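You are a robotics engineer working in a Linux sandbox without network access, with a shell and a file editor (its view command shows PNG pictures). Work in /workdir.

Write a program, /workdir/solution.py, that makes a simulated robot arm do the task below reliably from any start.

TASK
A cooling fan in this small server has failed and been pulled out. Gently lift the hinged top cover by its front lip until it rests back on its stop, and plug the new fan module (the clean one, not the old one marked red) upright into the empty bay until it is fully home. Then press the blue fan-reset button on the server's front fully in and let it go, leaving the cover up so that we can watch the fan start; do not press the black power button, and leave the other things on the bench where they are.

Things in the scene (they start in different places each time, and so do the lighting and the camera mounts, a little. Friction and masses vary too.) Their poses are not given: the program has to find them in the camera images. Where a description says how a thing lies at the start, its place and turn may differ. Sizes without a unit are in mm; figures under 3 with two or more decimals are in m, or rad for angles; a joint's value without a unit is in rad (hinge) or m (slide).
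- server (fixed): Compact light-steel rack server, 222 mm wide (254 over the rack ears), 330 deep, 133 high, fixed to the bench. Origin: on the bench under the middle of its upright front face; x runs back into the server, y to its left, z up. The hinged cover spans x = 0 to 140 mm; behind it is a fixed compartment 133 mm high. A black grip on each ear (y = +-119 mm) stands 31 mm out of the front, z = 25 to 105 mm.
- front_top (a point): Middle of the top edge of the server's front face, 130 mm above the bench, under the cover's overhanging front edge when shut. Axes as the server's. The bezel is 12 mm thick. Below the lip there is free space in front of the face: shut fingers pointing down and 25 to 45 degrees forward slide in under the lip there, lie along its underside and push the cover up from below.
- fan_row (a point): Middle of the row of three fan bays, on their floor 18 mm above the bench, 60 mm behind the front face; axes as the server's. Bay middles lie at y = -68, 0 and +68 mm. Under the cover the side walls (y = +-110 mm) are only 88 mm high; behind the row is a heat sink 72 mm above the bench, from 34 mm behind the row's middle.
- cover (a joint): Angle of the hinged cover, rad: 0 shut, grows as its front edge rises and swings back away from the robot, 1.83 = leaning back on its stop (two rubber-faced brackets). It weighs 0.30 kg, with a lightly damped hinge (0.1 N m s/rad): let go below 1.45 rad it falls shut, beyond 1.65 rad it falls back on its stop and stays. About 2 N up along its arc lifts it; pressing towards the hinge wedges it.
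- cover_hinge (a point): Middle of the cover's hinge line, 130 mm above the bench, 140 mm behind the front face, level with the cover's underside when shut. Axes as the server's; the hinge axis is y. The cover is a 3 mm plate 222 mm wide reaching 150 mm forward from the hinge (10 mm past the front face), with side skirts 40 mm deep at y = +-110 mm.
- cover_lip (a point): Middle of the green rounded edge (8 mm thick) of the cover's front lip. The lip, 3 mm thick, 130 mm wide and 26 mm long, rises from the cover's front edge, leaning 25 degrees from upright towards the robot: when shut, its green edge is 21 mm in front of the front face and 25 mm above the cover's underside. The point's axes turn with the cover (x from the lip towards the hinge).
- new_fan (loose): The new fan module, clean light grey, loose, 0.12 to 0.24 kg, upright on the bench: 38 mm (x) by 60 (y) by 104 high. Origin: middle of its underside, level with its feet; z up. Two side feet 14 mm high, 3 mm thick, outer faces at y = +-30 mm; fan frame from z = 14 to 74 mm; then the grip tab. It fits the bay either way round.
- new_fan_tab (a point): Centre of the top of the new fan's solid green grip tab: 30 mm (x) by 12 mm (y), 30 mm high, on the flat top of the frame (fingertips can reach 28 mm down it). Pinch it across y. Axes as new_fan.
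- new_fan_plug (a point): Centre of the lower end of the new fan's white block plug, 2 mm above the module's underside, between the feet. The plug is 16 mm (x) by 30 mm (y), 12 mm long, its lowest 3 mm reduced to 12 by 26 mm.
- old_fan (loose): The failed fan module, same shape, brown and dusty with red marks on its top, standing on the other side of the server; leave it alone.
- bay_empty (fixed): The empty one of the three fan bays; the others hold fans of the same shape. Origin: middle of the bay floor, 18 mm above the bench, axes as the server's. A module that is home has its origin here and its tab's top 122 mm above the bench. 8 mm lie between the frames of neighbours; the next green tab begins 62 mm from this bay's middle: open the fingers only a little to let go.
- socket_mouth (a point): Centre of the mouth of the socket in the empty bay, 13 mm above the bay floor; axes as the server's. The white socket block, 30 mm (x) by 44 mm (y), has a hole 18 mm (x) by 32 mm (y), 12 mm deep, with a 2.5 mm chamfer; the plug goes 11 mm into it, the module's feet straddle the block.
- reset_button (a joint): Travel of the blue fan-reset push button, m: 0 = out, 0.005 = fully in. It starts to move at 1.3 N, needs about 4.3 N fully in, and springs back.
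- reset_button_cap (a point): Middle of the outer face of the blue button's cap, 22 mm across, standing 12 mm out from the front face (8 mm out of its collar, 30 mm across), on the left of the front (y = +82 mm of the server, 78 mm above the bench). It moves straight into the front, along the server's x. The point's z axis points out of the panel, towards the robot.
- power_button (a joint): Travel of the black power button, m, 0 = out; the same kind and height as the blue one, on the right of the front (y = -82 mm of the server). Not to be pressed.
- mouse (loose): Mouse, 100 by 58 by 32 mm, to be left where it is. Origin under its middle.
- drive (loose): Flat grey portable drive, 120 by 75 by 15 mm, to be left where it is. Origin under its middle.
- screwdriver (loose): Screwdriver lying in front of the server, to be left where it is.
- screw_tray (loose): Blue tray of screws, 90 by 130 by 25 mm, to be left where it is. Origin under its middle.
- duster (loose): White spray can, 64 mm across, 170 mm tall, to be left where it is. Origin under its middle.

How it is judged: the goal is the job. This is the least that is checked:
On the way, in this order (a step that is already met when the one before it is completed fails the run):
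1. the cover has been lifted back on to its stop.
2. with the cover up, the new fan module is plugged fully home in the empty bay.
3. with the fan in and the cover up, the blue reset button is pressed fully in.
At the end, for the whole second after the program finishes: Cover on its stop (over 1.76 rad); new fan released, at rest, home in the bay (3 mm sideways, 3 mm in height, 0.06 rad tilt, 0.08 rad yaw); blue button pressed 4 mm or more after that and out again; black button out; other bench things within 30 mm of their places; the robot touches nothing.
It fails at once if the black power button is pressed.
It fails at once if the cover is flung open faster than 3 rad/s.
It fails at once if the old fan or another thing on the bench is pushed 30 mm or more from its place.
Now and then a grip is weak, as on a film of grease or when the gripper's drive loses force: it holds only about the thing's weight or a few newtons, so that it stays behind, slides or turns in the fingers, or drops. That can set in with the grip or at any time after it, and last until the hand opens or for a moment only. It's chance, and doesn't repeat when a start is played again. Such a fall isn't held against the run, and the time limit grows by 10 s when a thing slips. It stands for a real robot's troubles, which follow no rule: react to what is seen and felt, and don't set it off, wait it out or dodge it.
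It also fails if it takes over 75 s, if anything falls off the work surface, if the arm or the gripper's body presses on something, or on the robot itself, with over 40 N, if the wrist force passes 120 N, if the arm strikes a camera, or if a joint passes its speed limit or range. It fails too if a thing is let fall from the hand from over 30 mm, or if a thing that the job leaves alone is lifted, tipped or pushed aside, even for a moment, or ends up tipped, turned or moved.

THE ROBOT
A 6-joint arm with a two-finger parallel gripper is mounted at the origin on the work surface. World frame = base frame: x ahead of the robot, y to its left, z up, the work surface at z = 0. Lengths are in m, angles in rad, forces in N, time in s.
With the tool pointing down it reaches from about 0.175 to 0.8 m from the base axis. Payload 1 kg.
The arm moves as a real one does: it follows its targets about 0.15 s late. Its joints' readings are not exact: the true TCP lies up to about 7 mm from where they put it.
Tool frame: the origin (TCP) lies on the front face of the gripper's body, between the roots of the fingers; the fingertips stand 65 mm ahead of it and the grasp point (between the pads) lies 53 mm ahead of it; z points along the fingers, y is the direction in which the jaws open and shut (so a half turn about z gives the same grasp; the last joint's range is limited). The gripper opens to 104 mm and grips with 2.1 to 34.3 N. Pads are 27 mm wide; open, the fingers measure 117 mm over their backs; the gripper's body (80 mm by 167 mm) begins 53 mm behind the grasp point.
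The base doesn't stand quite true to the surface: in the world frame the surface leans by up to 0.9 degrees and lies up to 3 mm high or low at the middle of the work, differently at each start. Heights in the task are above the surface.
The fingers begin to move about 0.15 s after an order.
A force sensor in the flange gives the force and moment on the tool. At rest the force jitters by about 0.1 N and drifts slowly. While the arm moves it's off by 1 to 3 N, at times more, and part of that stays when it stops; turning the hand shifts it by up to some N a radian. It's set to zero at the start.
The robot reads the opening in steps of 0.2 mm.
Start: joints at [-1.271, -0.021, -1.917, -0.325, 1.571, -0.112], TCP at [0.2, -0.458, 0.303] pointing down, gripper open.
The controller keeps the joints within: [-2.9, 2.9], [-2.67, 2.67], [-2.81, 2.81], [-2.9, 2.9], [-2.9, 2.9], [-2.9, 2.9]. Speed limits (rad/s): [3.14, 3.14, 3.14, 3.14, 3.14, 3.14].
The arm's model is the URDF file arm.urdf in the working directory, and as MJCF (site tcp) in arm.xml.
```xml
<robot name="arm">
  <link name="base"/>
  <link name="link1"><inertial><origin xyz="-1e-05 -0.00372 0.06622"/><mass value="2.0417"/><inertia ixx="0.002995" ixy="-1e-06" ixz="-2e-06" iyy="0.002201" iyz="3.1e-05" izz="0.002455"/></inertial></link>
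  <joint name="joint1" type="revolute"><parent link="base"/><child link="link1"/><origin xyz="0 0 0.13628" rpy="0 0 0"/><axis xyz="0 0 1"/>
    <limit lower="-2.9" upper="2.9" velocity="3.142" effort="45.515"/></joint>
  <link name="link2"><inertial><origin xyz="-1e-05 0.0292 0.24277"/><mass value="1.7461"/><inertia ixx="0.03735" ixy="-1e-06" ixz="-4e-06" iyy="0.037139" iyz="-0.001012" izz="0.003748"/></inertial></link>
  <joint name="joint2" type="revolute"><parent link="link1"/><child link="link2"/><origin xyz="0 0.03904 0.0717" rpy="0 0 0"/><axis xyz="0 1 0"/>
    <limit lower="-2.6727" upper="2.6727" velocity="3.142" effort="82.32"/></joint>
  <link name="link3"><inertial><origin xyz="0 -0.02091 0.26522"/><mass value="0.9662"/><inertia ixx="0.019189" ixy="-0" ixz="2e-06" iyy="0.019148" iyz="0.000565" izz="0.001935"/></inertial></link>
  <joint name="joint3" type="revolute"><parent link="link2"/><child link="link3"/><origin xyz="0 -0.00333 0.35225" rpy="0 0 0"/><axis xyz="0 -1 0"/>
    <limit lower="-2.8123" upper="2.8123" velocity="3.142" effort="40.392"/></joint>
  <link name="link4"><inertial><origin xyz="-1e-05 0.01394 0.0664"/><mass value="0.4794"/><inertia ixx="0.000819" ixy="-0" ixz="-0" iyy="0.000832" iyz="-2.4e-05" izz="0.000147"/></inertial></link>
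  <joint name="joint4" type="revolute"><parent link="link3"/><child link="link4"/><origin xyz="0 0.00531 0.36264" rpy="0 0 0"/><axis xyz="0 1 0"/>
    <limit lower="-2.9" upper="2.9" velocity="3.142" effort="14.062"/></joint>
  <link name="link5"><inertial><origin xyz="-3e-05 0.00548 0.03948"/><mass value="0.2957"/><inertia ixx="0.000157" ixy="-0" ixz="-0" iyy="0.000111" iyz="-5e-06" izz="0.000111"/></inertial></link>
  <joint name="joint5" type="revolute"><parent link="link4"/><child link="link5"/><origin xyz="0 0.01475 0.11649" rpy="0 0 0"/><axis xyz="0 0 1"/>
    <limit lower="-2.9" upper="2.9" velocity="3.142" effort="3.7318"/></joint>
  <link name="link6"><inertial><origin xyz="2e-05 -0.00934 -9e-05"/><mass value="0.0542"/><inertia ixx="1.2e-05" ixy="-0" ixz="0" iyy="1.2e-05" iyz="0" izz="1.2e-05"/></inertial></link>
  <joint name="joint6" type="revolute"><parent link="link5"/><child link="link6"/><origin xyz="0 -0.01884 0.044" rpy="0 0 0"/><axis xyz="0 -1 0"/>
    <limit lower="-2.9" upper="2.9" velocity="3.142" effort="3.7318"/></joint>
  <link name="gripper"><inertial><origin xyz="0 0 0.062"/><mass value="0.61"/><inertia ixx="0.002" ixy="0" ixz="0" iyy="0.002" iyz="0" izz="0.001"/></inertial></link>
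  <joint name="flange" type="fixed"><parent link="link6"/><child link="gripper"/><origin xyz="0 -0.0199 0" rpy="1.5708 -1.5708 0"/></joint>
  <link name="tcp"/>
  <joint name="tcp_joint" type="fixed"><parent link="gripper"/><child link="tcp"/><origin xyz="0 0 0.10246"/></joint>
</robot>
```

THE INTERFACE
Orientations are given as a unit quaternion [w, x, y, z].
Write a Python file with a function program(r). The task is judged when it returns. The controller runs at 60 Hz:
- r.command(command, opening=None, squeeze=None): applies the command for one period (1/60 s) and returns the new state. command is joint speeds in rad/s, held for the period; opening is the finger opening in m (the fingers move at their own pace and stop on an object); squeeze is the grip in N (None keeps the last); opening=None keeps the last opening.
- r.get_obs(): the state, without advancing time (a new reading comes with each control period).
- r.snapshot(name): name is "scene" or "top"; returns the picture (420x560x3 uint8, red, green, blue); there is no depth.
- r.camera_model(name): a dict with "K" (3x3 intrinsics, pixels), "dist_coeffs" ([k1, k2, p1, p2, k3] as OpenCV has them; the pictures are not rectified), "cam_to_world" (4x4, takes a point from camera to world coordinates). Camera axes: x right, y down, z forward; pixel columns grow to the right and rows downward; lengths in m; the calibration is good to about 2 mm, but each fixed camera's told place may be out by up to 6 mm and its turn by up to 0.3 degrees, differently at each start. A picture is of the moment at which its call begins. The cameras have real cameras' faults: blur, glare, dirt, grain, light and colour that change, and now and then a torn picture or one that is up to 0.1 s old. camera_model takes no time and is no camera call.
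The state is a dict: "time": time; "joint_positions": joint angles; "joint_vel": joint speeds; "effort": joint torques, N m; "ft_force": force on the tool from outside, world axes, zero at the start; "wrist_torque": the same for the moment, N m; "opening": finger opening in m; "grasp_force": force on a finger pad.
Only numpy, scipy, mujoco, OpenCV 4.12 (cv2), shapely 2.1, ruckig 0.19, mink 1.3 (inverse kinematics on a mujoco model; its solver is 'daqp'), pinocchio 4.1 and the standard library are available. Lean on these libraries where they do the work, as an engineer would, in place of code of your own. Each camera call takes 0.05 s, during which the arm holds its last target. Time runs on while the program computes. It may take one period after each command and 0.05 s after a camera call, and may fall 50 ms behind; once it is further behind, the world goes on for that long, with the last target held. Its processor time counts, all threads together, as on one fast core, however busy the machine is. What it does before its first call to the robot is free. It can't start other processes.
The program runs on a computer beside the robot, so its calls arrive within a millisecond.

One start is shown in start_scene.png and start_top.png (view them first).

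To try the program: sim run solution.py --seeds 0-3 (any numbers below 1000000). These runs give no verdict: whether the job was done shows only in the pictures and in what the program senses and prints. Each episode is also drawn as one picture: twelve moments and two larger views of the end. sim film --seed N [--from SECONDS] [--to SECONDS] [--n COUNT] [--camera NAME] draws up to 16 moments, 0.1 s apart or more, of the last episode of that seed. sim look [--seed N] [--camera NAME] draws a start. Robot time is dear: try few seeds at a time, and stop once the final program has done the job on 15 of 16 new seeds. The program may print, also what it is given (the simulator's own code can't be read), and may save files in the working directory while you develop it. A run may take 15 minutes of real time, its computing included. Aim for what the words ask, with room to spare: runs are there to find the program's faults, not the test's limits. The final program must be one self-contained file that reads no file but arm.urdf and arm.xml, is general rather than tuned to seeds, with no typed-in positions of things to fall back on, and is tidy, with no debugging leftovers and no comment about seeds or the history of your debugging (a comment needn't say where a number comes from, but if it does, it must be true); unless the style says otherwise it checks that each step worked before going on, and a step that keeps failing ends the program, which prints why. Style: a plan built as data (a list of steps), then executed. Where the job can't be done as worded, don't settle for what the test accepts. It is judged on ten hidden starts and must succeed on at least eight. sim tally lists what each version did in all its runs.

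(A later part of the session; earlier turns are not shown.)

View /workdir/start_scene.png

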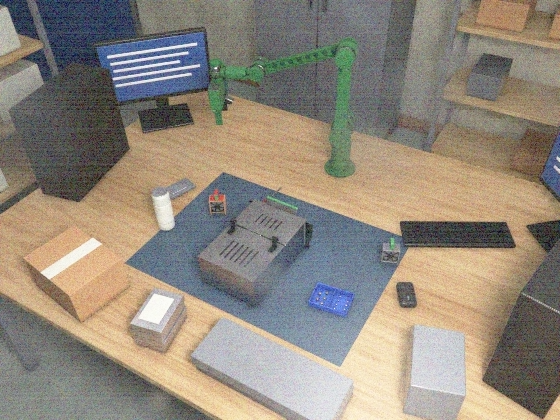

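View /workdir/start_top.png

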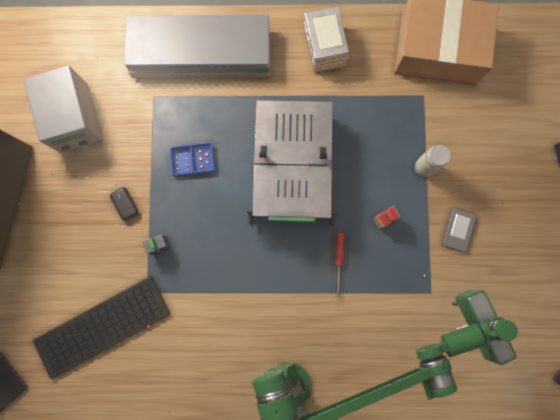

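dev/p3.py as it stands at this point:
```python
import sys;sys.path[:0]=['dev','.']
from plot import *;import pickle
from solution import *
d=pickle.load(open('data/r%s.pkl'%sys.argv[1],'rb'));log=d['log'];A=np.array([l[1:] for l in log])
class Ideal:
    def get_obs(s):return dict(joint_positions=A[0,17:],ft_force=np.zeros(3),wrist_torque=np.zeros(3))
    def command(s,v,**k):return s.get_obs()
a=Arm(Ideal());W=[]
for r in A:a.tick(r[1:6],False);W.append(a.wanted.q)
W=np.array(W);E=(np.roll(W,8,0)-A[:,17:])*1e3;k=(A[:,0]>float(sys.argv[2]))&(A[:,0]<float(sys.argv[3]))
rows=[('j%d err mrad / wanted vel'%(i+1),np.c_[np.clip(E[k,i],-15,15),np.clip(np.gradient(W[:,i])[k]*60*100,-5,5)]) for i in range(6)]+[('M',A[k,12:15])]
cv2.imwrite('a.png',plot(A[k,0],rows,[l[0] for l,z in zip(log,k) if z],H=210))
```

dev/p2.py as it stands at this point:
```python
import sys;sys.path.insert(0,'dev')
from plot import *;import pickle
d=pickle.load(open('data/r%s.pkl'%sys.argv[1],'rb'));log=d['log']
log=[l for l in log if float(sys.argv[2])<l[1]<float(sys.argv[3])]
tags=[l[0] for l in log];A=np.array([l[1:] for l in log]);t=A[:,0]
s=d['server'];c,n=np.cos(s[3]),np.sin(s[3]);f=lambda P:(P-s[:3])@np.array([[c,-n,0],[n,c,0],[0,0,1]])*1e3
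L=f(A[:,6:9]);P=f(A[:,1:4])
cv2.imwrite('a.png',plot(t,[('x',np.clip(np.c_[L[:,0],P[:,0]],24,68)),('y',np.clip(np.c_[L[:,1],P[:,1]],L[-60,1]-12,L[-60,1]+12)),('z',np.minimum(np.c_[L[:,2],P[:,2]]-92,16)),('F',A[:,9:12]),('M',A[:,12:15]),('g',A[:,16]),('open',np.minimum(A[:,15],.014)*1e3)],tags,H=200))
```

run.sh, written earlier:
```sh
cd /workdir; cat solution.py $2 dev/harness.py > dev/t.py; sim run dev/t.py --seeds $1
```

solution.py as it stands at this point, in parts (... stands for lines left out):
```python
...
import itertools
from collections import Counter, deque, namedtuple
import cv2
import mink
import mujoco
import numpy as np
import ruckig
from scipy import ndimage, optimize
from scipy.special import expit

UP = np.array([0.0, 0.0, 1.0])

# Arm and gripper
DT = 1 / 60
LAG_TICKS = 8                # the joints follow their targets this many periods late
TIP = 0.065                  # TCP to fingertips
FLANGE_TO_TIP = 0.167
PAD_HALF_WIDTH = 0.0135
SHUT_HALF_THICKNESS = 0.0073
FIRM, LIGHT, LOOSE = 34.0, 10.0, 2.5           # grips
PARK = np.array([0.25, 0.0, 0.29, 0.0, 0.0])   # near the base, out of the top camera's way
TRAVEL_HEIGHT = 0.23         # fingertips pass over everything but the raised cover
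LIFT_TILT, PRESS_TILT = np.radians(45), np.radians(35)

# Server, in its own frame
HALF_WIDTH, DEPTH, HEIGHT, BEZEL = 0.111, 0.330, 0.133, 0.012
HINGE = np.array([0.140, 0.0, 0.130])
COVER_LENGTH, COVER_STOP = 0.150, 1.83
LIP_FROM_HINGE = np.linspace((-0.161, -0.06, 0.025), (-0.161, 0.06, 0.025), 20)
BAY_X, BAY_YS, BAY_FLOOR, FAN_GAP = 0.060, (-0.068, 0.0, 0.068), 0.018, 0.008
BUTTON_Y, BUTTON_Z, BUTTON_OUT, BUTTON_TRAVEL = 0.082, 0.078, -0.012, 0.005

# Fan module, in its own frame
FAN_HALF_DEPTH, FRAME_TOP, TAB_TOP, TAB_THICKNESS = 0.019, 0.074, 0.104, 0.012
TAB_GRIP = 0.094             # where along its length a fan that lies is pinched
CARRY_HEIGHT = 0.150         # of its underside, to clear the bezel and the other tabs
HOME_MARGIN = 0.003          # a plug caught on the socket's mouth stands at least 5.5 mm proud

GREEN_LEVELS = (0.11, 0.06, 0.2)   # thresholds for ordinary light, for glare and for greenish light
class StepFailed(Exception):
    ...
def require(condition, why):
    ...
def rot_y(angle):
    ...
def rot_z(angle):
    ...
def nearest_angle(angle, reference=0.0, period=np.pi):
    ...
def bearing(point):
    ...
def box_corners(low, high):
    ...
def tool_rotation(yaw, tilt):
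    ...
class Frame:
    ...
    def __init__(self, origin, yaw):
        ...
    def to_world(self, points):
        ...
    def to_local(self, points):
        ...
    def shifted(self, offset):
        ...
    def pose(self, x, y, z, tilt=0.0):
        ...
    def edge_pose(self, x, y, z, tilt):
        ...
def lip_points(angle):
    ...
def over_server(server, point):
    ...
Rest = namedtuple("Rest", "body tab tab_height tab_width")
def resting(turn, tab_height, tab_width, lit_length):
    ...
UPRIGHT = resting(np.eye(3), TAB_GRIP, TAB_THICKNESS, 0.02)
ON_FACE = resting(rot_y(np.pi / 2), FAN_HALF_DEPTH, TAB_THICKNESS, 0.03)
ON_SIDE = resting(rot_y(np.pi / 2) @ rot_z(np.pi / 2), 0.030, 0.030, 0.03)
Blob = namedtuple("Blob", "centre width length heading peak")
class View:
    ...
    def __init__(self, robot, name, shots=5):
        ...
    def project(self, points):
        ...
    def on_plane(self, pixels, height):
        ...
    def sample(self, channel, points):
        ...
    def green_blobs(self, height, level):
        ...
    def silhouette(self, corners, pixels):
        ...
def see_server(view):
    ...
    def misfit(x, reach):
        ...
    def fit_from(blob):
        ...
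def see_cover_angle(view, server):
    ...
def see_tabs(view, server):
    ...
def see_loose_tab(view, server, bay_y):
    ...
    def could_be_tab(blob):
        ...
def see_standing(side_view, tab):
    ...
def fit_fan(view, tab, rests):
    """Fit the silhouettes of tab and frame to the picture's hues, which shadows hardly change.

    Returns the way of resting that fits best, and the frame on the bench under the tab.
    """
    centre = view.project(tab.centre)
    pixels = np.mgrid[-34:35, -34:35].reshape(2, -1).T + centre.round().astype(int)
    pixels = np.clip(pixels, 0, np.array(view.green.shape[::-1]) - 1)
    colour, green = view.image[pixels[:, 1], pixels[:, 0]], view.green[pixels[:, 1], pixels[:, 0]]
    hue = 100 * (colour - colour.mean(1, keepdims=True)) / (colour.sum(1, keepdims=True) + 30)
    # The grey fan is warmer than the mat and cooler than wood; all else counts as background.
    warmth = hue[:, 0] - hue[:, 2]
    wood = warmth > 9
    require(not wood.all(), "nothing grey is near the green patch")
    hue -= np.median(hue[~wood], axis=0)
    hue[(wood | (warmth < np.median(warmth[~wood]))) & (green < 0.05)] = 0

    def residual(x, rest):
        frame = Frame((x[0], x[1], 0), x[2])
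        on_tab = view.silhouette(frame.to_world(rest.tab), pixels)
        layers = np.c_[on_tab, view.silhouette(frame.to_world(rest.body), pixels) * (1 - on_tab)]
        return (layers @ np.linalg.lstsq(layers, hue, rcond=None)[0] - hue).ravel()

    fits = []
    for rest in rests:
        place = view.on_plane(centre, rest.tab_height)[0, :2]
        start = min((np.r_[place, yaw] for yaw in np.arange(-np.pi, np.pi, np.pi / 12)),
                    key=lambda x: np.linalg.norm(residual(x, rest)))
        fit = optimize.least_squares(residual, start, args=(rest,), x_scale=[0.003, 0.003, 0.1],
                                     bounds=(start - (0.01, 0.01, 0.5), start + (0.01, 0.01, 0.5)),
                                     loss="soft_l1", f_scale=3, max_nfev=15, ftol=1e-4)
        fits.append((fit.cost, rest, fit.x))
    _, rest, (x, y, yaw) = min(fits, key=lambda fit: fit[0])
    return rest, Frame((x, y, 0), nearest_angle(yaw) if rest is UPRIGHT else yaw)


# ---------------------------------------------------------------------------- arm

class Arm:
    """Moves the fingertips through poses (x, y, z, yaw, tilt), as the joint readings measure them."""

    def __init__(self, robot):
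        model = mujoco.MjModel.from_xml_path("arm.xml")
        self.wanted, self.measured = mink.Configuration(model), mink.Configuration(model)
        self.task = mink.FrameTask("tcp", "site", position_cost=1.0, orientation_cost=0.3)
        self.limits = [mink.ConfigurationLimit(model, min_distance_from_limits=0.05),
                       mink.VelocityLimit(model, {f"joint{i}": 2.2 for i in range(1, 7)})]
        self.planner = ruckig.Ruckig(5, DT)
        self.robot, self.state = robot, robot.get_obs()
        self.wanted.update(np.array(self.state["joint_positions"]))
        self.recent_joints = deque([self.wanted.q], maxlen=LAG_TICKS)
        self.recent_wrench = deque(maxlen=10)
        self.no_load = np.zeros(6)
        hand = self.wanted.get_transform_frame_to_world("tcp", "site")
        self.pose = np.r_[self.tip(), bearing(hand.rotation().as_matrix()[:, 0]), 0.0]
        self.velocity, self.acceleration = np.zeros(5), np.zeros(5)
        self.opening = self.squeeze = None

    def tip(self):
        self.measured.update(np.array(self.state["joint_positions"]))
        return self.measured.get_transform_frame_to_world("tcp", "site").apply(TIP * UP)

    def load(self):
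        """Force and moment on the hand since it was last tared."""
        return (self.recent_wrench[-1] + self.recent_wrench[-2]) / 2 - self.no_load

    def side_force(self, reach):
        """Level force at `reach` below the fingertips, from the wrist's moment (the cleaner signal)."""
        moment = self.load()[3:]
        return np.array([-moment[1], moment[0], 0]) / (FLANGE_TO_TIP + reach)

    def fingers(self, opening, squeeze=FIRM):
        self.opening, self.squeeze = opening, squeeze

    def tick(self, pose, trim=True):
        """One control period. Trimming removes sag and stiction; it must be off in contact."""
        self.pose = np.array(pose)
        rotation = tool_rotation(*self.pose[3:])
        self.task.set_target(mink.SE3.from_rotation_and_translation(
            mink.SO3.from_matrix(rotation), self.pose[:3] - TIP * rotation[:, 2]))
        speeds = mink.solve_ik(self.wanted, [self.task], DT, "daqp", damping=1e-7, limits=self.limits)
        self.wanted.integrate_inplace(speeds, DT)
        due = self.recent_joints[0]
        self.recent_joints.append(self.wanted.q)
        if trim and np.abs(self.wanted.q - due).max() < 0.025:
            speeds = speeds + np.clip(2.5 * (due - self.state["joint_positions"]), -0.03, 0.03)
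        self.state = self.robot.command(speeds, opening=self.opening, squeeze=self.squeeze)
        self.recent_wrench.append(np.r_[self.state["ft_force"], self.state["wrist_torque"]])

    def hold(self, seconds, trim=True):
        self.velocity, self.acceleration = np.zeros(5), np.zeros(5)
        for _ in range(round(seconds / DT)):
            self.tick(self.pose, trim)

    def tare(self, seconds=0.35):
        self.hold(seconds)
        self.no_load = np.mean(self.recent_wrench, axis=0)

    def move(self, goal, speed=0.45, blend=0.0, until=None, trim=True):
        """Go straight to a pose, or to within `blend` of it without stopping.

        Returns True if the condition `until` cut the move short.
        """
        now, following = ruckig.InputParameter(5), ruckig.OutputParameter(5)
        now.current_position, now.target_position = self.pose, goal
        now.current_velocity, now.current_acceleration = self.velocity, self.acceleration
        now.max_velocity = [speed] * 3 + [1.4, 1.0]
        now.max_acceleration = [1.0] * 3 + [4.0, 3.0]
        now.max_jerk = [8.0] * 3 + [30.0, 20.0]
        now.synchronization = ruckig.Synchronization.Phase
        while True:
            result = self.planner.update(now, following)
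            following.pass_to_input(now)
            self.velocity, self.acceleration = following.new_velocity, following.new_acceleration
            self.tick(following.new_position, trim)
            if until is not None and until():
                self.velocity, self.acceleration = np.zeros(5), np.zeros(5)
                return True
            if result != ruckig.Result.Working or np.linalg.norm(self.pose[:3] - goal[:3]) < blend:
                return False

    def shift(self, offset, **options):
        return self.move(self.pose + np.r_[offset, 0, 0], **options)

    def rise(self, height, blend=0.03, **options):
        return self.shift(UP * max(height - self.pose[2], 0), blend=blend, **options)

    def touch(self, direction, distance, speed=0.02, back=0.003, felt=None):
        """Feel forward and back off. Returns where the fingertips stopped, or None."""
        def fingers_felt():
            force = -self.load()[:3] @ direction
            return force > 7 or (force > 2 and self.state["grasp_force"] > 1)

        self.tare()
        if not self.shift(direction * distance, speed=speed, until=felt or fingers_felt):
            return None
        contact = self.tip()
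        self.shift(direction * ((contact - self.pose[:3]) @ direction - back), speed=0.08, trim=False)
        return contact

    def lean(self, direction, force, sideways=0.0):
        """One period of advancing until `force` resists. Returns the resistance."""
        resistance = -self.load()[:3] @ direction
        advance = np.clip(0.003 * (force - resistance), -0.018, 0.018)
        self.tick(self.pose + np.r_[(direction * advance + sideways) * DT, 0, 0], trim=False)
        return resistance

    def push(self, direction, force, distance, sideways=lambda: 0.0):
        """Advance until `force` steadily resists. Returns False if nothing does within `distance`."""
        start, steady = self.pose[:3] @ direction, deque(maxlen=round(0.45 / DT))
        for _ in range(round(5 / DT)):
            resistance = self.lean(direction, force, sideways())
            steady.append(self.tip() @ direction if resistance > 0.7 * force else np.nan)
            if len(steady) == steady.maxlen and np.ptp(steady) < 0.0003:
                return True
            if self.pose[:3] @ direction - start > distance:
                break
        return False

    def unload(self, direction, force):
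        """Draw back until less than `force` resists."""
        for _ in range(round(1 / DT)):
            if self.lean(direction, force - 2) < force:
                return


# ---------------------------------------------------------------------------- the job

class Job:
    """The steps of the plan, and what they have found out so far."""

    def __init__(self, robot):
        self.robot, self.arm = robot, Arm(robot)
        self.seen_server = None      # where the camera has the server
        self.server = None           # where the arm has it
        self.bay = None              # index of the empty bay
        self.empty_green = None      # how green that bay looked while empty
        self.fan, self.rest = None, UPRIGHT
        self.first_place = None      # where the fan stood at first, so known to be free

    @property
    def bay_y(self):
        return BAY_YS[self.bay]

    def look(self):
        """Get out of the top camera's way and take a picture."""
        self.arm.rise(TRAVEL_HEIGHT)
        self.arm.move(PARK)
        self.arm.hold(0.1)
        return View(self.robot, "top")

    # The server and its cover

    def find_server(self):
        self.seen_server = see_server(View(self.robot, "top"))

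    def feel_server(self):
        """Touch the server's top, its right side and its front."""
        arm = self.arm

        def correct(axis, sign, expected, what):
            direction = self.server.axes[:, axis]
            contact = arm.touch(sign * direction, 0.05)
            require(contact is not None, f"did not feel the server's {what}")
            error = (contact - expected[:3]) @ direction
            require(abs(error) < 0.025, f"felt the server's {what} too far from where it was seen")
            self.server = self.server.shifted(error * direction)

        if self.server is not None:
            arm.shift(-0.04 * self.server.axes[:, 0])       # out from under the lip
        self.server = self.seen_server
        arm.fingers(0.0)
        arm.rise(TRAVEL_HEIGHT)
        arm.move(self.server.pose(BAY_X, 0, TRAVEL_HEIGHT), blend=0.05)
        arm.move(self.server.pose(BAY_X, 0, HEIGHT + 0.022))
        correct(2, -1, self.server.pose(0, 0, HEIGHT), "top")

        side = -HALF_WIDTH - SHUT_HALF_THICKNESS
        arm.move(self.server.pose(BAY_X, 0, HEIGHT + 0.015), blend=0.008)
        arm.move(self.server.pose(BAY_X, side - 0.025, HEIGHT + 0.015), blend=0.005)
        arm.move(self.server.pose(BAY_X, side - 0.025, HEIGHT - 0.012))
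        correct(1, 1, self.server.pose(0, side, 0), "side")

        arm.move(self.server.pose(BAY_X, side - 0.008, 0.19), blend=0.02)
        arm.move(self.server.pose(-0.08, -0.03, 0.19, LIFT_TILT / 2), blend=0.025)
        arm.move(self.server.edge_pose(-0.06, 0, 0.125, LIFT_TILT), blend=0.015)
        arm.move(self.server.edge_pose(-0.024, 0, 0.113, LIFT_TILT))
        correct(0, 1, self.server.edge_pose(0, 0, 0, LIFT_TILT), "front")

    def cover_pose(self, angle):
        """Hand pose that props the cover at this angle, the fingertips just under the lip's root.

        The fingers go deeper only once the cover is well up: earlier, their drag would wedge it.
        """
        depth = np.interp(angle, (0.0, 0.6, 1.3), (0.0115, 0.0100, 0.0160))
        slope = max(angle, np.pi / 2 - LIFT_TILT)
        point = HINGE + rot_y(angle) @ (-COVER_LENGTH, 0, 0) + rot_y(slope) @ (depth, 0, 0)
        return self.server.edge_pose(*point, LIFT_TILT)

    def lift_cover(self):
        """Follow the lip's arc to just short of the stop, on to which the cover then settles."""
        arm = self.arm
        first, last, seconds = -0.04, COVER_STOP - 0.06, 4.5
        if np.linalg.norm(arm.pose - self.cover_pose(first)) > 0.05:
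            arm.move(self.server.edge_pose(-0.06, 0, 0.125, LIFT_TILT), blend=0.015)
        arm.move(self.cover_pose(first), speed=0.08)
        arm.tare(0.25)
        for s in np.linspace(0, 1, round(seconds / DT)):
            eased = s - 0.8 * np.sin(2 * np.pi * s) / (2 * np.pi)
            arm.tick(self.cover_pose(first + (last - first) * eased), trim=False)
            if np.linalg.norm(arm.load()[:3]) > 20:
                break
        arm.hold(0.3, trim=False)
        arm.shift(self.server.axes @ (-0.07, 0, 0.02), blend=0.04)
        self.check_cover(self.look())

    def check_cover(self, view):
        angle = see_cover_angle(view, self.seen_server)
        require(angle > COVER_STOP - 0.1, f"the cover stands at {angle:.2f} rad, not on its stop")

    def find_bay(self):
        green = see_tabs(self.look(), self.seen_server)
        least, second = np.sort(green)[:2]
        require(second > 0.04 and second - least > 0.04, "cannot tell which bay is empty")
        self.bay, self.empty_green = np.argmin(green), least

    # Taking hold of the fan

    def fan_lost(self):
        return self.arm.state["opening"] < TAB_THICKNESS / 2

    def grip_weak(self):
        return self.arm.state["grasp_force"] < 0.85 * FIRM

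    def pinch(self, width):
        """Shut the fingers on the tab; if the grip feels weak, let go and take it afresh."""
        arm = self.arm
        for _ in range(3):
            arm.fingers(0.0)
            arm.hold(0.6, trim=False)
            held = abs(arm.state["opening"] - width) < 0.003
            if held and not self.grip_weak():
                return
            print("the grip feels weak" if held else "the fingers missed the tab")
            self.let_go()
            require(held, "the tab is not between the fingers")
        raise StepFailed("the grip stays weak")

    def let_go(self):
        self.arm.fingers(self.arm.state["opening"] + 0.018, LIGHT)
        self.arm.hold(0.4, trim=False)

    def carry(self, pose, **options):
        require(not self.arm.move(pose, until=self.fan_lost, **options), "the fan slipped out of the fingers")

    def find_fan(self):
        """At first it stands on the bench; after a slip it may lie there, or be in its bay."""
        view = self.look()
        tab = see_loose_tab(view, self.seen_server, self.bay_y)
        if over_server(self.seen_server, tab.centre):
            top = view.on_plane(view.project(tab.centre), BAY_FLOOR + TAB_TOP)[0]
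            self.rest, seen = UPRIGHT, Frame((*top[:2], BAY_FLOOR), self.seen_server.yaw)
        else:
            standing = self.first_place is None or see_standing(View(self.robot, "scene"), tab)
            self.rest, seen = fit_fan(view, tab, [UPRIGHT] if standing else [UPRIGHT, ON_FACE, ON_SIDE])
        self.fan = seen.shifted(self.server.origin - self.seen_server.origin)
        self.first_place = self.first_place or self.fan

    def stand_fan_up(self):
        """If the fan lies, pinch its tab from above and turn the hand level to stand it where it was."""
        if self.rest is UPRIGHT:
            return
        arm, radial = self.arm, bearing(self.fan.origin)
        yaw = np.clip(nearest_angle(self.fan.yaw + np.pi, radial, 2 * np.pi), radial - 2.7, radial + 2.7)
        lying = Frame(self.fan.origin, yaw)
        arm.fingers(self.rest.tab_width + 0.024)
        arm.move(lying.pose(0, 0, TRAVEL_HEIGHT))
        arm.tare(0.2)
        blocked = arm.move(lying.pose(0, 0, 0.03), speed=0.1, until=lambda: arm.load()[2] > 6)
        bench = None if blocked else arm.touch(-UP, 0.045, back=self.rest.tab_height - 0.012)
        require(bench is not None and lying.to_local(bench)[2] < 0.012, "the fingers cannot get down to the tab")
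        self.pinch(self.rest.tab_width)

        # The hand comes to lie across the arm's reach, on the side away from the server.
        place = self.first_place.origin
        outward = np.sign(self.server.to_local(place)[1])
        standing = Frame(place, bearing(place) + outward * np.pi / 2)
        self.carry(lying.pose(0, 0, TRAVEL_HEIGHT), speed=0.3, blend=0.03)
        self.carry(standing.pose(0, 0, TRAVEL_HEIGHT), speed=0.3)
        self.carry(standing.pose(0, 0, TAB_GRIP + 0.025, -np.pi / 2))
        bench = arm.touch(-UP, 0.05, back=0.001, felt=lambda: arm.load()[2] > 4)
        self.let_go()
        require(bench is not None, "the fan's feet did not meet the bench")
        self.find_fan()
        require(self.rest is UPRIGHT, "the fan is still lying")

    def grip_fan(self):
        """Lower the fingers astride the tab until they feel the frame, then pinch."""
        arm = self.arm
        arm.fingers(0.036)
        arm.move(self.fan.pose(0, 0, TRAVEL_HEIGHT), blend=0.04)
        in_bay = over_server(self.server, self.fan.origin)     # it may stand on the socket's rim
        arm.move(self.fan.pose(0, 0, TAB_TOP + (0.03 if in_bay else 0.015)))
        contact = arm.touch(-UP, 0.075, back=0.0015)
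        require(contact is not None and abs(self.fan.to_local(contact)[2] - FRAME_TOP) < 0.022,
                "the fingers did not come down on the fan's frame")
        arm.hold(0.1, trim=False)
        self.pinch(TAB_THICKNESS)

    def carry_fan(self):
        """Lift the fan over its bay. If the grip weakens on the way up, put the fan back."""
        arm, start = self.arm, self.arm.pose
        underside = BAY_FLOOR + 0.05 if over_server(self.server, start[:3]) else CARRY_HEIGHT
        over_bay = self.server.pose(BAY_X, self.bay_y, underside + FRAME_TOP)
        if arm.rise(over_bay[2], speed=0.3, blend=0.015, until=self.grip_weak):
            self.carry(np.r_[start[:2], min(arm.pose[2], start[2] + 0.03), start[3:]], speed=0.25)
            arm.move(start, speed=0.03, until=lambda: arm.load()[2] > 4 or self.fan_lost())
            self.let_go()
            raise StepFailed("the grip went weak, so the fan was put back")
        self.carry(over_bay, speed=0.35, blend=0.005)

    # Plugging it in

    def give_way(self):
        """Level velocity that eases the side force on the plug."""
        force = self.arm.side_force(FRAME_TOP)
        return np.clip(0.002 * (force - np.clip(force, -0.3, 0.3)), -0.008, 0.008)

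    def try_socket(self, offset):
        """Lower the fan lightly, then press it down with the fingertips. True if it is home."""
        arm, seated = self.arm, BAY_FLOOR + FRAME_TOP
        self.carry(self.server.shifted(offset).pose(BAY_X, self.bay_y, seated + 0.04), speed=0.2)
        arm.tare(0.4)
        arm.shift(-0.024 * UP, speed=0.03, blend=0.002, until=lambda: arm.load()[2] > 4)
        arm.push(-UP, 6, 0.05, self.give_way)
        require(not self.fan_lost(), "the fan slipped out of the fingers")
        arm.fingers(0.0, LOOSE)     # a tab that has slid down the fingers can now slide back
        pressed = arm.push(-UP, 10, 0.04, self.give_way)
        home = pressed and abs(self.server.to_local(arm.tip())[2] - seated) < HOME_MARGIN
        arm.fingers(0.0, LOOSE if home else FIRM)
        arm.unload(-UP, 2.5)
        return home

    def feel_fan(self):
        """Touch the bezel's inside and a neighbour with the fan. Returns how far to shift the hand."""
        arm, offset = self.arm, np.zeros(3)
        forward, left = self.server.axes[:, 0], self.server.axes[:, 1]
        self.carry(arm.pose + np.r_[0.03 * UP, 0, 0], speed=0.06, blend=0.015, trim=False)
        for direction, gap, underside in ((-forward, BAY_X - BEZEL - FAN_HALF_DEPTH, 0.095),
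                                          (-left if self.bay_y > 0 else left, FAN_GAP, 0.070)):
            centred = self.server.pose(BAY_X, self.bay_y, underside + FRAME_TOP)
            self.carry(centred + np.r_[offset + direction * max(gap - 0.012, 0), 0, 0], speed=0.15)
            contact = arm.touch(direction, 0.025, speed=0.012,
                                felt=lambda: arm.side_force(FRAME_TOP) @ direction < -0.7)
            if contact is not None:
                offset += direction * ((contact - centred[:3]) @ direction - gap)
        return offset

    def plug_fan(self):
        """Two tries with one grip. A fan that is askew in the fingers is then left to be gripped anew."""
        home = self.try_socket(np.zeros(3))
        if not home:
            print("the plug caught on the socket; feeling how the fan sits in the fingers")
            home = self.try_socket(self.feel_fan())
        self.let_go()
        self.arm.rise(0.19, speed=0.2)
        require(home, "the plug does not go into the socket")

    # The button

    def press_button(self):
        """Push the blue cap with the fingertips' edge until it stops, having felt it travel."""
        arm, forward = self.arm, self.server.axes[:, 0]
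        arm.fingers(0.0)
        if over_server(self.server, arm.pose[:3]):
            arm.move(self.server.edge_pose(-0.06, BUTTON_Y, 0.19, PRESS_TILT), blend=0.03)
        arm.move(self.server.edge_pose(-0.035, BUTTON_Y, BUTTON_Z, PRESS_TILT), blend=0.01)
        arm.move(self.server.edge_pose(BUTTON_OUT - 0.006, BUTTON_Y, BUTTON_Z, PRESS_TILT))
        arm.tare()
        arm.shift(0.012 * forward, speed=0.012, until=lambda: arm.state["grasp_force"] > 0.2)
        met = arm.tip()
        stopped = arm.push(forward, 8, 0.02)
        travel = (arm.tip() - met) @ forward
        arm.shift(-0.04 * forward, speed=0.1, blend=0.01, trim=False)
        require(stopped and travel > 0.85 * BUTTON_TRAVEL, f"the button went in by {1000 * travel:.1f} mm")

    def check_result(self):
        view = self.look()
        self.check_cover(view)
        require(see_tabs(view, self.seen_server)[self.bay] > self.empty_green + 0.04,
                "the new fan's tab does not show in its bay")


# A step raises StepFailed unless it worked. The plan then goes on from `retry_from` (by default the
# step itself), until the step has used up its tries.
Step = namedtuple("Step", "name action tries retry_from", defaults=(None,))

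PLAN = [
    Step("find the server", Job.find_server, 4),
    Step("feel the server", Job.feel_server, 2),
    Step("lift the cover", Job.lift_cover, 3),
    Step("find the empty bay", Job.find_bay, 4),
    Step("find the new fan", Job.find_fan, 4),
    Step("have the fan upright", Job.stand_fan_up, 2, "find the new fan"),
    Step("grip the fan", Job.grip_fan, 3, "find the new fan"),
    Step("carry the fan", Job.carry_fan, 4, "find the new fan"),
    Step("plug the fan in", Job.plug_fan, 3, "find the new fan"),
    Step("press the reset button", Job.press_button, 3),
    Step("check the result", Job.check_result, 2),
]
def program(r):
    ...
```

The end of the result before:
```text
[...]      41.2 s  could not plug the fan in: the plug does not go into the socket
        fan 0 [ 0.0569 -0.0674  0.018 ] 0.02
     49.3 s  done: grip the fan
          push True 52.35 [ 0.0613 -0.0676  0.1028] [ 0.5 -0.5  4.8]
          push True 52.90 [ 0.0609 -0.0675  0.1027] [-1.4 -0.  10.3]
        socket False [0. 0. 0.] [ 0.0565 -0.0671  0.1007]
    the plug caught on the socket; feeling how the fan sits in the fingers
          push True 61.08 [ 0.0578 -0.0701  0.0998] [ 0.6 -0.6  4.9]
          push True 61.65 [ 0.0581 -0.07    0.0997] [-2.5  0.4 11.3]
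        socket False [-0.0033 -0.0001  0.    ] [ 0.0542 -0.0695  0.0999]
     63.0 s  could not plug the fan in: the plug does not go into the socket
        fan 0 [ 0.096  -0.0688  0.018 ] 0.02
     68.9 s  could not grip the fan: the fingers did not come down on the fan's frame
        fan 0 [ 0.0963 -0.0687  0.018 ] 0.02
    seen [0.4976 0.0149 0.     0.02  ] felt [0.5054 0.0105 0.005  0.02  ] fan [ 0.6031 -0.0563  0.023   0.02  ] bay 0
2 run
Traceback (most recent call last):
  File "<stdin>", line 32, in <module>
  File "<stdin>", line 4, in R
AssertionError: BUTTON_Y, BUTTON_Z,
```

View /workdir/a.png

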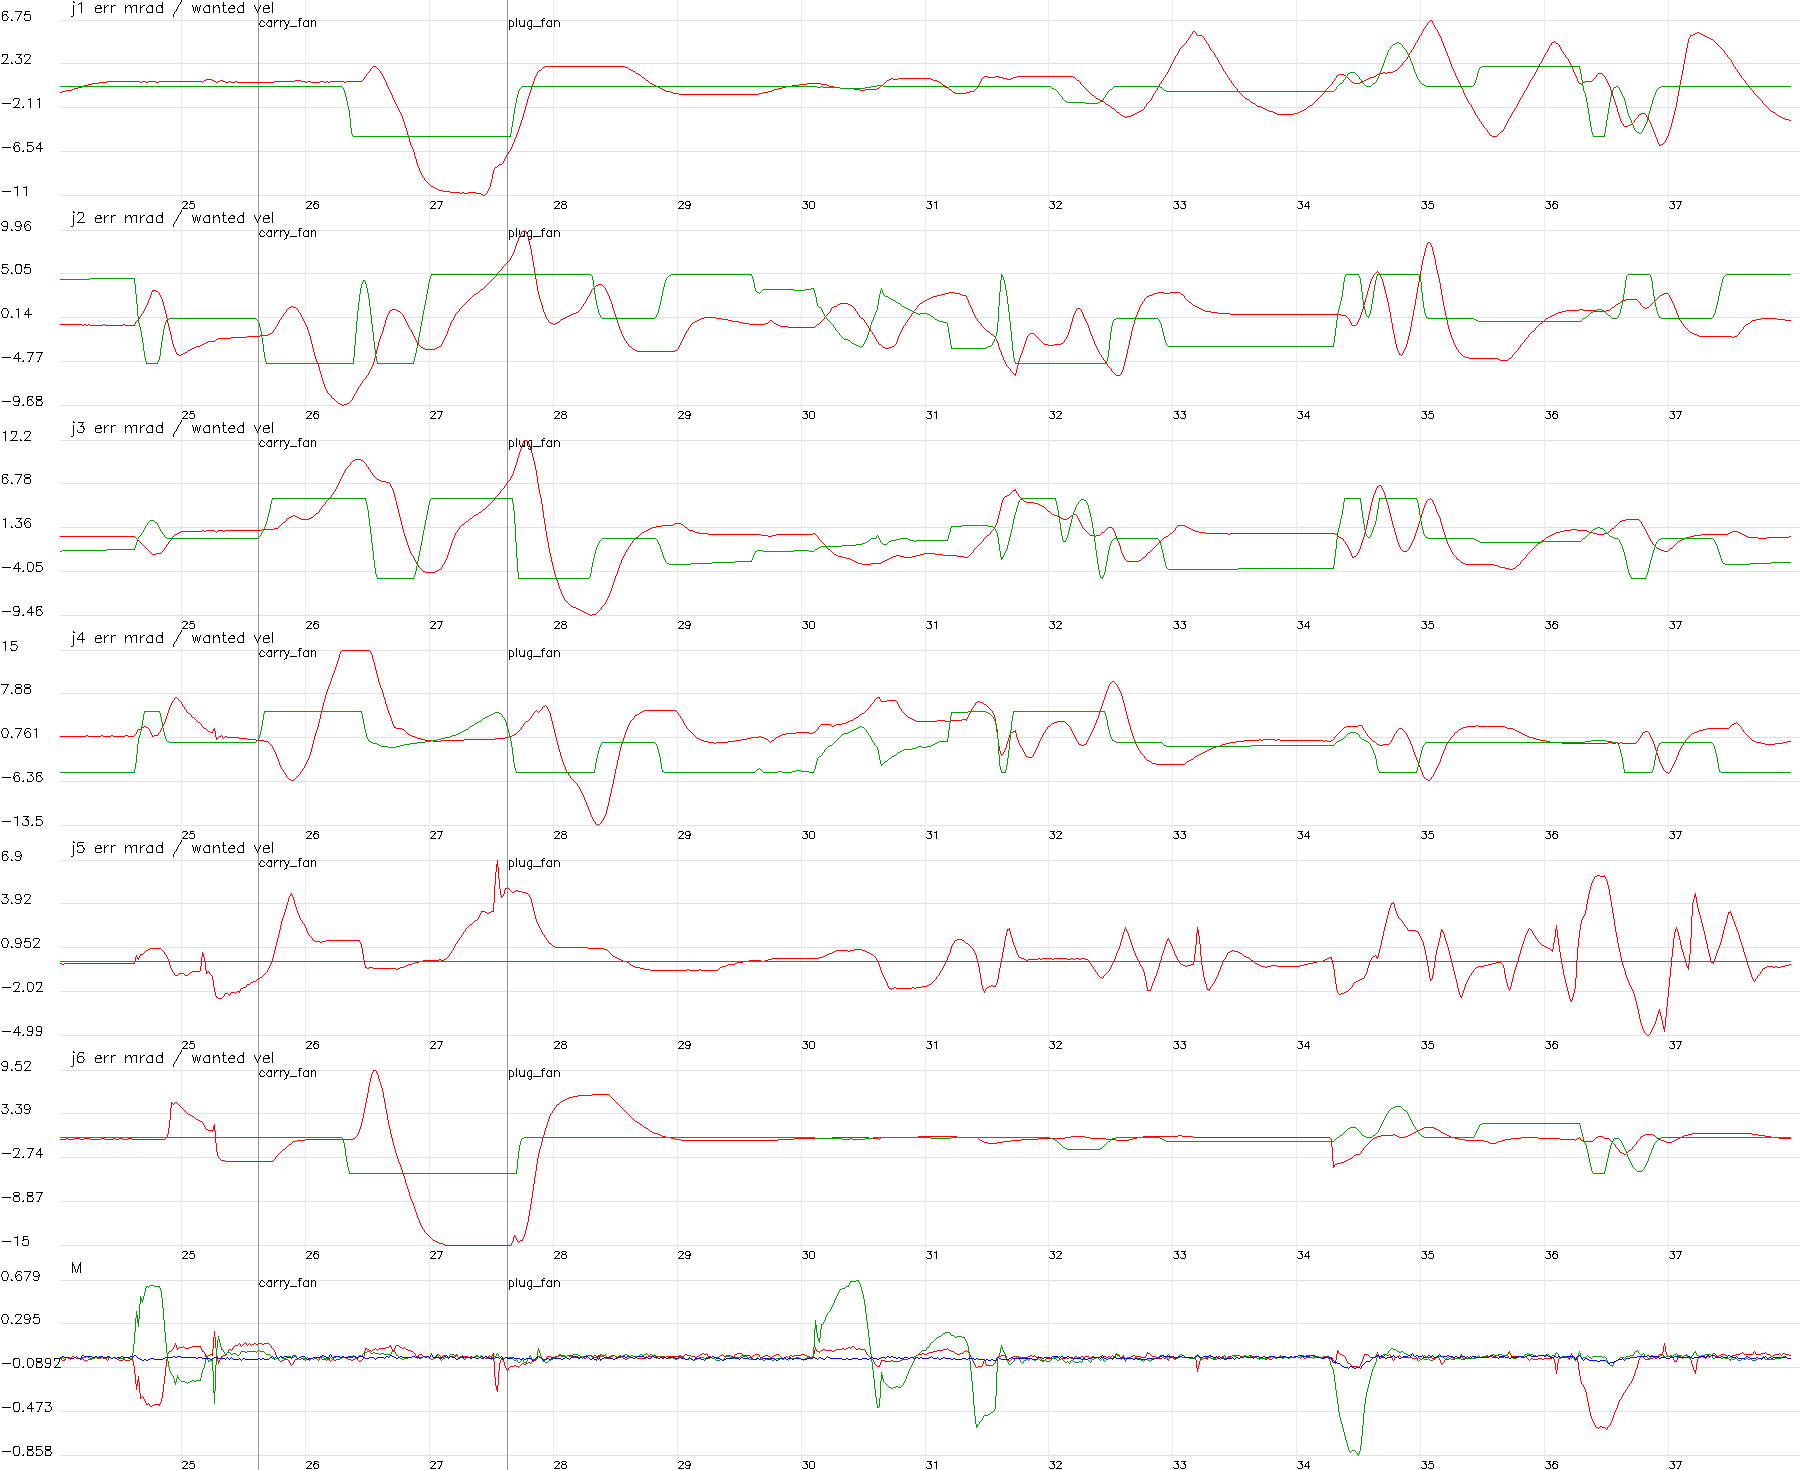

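```bash
cd /workdir; cat > dev/edit.py <<'E'
s=open('solution.py').read()
def R(a,b):
    global s
    assert s.count(a)==1,a
    s=s.replace(a,b)
def rep(a,b,new):
    global s
    i=s.index(a);j=s.index(b,i);s=s[:i]+new+s[j:]
R('''TIP = 0.065 ''','''TRIM_RATES = np.array([0.004, 0.03, 0.03, 0.03, 0.006, 0.02])   # slow where a joint floats in its play
TIP = 0.065 ''')
R('''        if trim and np.abs(self.wanted.q - due).max() < 0.025:
            speeds = speeds + np.clip(2.5 * (due - self.state["joint_positions"]), -0.03, 0.03)
''','''        if trim:
            correction = np.clip(2.5 * (due - self.state["joint_positions"]), -TRIM_RATES, TRIM_RATES)
            speeds = speeds + np.where(np.abs(self.wanted.q - due) < 0.025, correction, 0.0)
''')
R('''    def move(self, goal''','''    def settle(self, tolerance=0.0006, seconds=2.0):
        """Wait until the fingertips keep within a level `tolerance` of their target."""
        errors = deque([np.inf], maxlen=12)
        for _ in range(round(seconds / DT)):
            self.hold(DT)
            errors.append(np.linalg.norm((self.tip() - self.pose[:3])[:2]))
            if max(errors) < tolerance:
                return

    def move(self, goal''')
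R('''            self.rest, seen = UPRIGHT, Frame((*top[:2], BAY_FLOOR), self.seen_server.yaw)
''','''            x, y, _ = self.seen_server.to_local(top)
            place = self.seen_server.to_world((min(x, SKIRT_CLEAR_X), y, BAY_FLOOR))
            self.rest, seen = UPRIGHT, Frame(place, self.seen_server.yaw)
''')
R('''\nBUTTON_Y, BUTTON_Z,''','''\nSKIRT_CLEAR_X = 0.078        # any further back, the gripper's body nears the raised cover's skirts
BUTTON_Y, BUTTON_Z,''')
R('cannot get down to the tab','cannot get to the tab')
rep('    def carry_fan','    # The button','''    def carry_fan(self):
        """Lift the fan and take it over its bay, unless the grip weakens or is askew."""
        arm, start = self.arm, self.arm.pose
        if over_server(self.server, start[:3]) and abs(self.server.to_local(start[:3])[0] - BAY_X) > 0.012:
            self.return_to_bench()
            raise StepFailed("it leant in its bay, so it was stood on the bench to be gripped straight")
        over_bay = self.server.pose(BAY_X - 0.012, self.bay_y, CARRY_HEIGHT + FRAME_TOP)
        if arm.rise(over_bay[2], speed=0.3, blend=0.015, until=self.grip_weak):
            self.put_down(start)
            raise StepFailed("the grip went weak, so the fan was put back")
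        self.carry(over_bay, speed=0.35, blend=0.005)

    # Setting it down and plugging it in

    def give_way(self):
        """Level velocity that eases the side force on the fan's lower end."""
        force = self.arm.side_force(FRAME_TOP)
        return np.clip(0.002 * (force - np.clip(force, -0.3, 0.3)), -0.008, 0.008)

    def press_down(self):
        """Lower the fan lightly, then loosen the grip and press on its frame with the fingertips.

        That undoes any sliding of the tab in the fingers. Returns the fingertips' place.
        """
        arm = self.arm
        arm.push(-UP, 6, 0.05, self.give_way)
        require(not self.fan_lost(), "the fan slipped out of the fingers")
        arm.fingers(0.0, LOOSE)
        arm.push(-UP, 10, 0.04, self.give_way)
        return arm.tip()

    def put_down(self, standing):
        """Stand the fan down and let go; `standing` is the hand's pose once it is down."""
        self.carry(np.r_[standing[:2], min(self.arm.pose[2], standing[2] + 0.025), standing[3:]], speed=0.25)
        self.arm.tare(0.25)
        self.press_down()
        self.arm.unload(-UP, 2.5)
        self.let_go()

    def return_to_bench(self):
        above = self.first_place.pose(0, 0, CARRY_HEIGHT + FRAME_TOP + 0.01)
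        self.carry(np.r_[self.arm.pose[:2], above[2], self.arm.pose[3:]], speed=0.2, blend=0.015)
        self.carry(above, speed=0.35, blend=0.01)
        self.put_down(self.first_place.pose(0, 0, FRAME_TOP))

    def feel_gap(self, direction, gap, underside):
        """Touch what stands `gap` from the bay with the fan's lower end, at this height.

        Returns how far the hand must shift along `direction` to make up for how the fan sits in it.
        """
        arm = self.arm
        centred = self.server.pose(BAY_X, self.bay_y, underside + FRAME_TOP)
        self.carry(centred + np.r_[direction * max(gap - 0.014, 0), 0, 0], speed=0.15)
        contact = arm.touch(direction, 0.025, speed=0.012,
                            felt=lambda: arm.side_force(FRAME_TOP) @ direction < -0.7 or self.fan_lost())
        require(not self.fan_lost(), "the fan slipped out of the fingers")
        return np.zeros(3) if contact is None else direction * ((contact - centred[:3]) @ direction - gap)

    def try_socket(self, offset):
        """Lower the plug into the socket. True if the fan is home, else it is lifted clear again."""
        arm, seated = self.arm, BAY_FLOOR + FRAME_TOP
        self.carry(self.server.shifted(offset).pose(BAY_X, self.bay_y, seated + 0.04), speed=0.2)
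        arm.settle()
        arm.tare(0.15)
        arm.shift(-0.026 * UP, speed=0.03, blend=0.002, until=lambda: arm.load()[2] > 4)
        home = abs(self.server.to_local(self.press_down())[2] - seated) < HOME_MARGIN
        arm.fingers(0.0, LOOSE if home else FIRM)
        arm.unload(-UP, 2.5)
        if not home:
            self.carry(arm.pose + np.r_[0.04 * UP, 0, 0], speed=0.06, blend=0.015, trim=False)
        return home

    def plug_fan(self):
        """Line the fan up by the bezel's inside, and if the plug then catches, by a neighbour too."""
        forward, left = self.server.axes[:, 0], self.server.axes[:, 1]
        bezel = (-forward, BAY_X - BEZEL - FAN_HALF_DEPTH, 0.110)
        neighbour = (-left if self.bay_y > 0 else left, FAN_GAP, 0.070)
        for references in ([bezel], [bezel, neighbour]):
            if self.try_socket(sum(self.feel_gap(*reference) for reference in references)):
                self.let_go()
                self.arm.rise(0.19, speed=0.2)
                return
            print("the plug caught on the socket")
        self.return_to_bench()
        raise StepFailed("the plug does not go in, so the fan was stood on the bench to be gripped anew")

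''')
open('solution.py','w').write(s)
E
python dev/edit.py && { for s in 203 206-207; do bash dev/run.sh $s | grep -v 'done: [fhcl]\|drawn'; done; python dev/p3.py 3438 24 38; cp a.png b.png; python dev/p2.py 3438 27 39; }
```

View /workdir/a.png

```text
seed 203: ran (43.77 s, 0.32 s of it while the program computed)
  peaks (forces smoothed over 0.04 s; joint_speed as a share of its limit): {'wrist_N': 16.75, 'joint_speed': 0.71}
  printed:
    key 3241
        fan 0 [-0.1008 -0.3177  0.    ] 0.06
     25.0 s  done: grip the fan
          push True 33.40 [0.0645 0.0682 0.0918] [ 1.5 -0.8  5.4]
          push True 34.02 [0.0645 0.0684 0.0915] [-2.1 -1.7 12.3]
        socket True [ 0.0042 -0.      0.    ] [0.061  0.0677 0.0928]
     35.4 s  done: plug the fan in
        the button went in by 5.5 mm
     40.3 s  done: press the reset button
    seen [ 0.5004 -0.0077  0.     -0.0597] felt [ 0.5038 -0.0215  0.005  -0.0597] fan [ 0.3842 -0.3327  0.005   0.0558] bay 2
1 run
seed 206: ran (44.47 s, 0.32 s of it while the program computed)
  peaks (forces smoothed over 0.04 s; joint_speed as a share of its limit): {'wrist_N': 14.45, 'joint_speed': 0.71}
  printed:
    key 2899
        fan 0 [-0.0608 -0.2986  0.    ] 0.17
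     25.8 s  done: grip the fan
          push True 34.08 [0.0645 0.0001 0.0921] [1.7 1.2 5.3]
          push True 34.64 [0.0645 0.0001 0.092 ] [-1.3  0.1 11.1]
        socket True [ 0.0033 -0.      0.    ] [0.0609 0.0001 0.0932]
     36.1 s  done: plug the fan in
        the button went in by 5.4 mm
     41.0 s  done: press the reset button
    seen [ 0.516  -0.0295  0.     -0.0417] felt [ 0.5201 -0.0359  0.0012 -0.0417] fan [ 0.447  -0.3317  0.0012  0.1705] bay 1
seed 207: ran (45.45 s, 0.2 s of it while the program computed)
  peaks (forces smoothed over 0.04 s; joint_speed as a share of its limit): {'wrist_N': 15.05, 'joint_speed': 0.71}
  printed:
    key 3438
        fan 0 [-0.057   0.2753  0.    ] -0.5
     25.5 s  done: grip the fan
          push True 35.07 [ 0.0556 -0.0673  0.0921] [-0.7  1.   7.4]
          push True 35.75 [ 0.0563 -0.0673  0.0919] [-1.2  1.3 11.6]
        socket True [-0.003  0.     0.   ] [ 0.053  -0.0673  0.0928]
     37.1 s  done: plug the fan in
        the button went in by 5.3 mm
     42.0 s  done: press the reset button
    seen [0.4976 0.0149 0.     0.02  ] felt [0.5054 0.0105 0.005  0.02  ] fan [ 0.443   0.2846  0.005  -0.5018] bay 0
2 run
```

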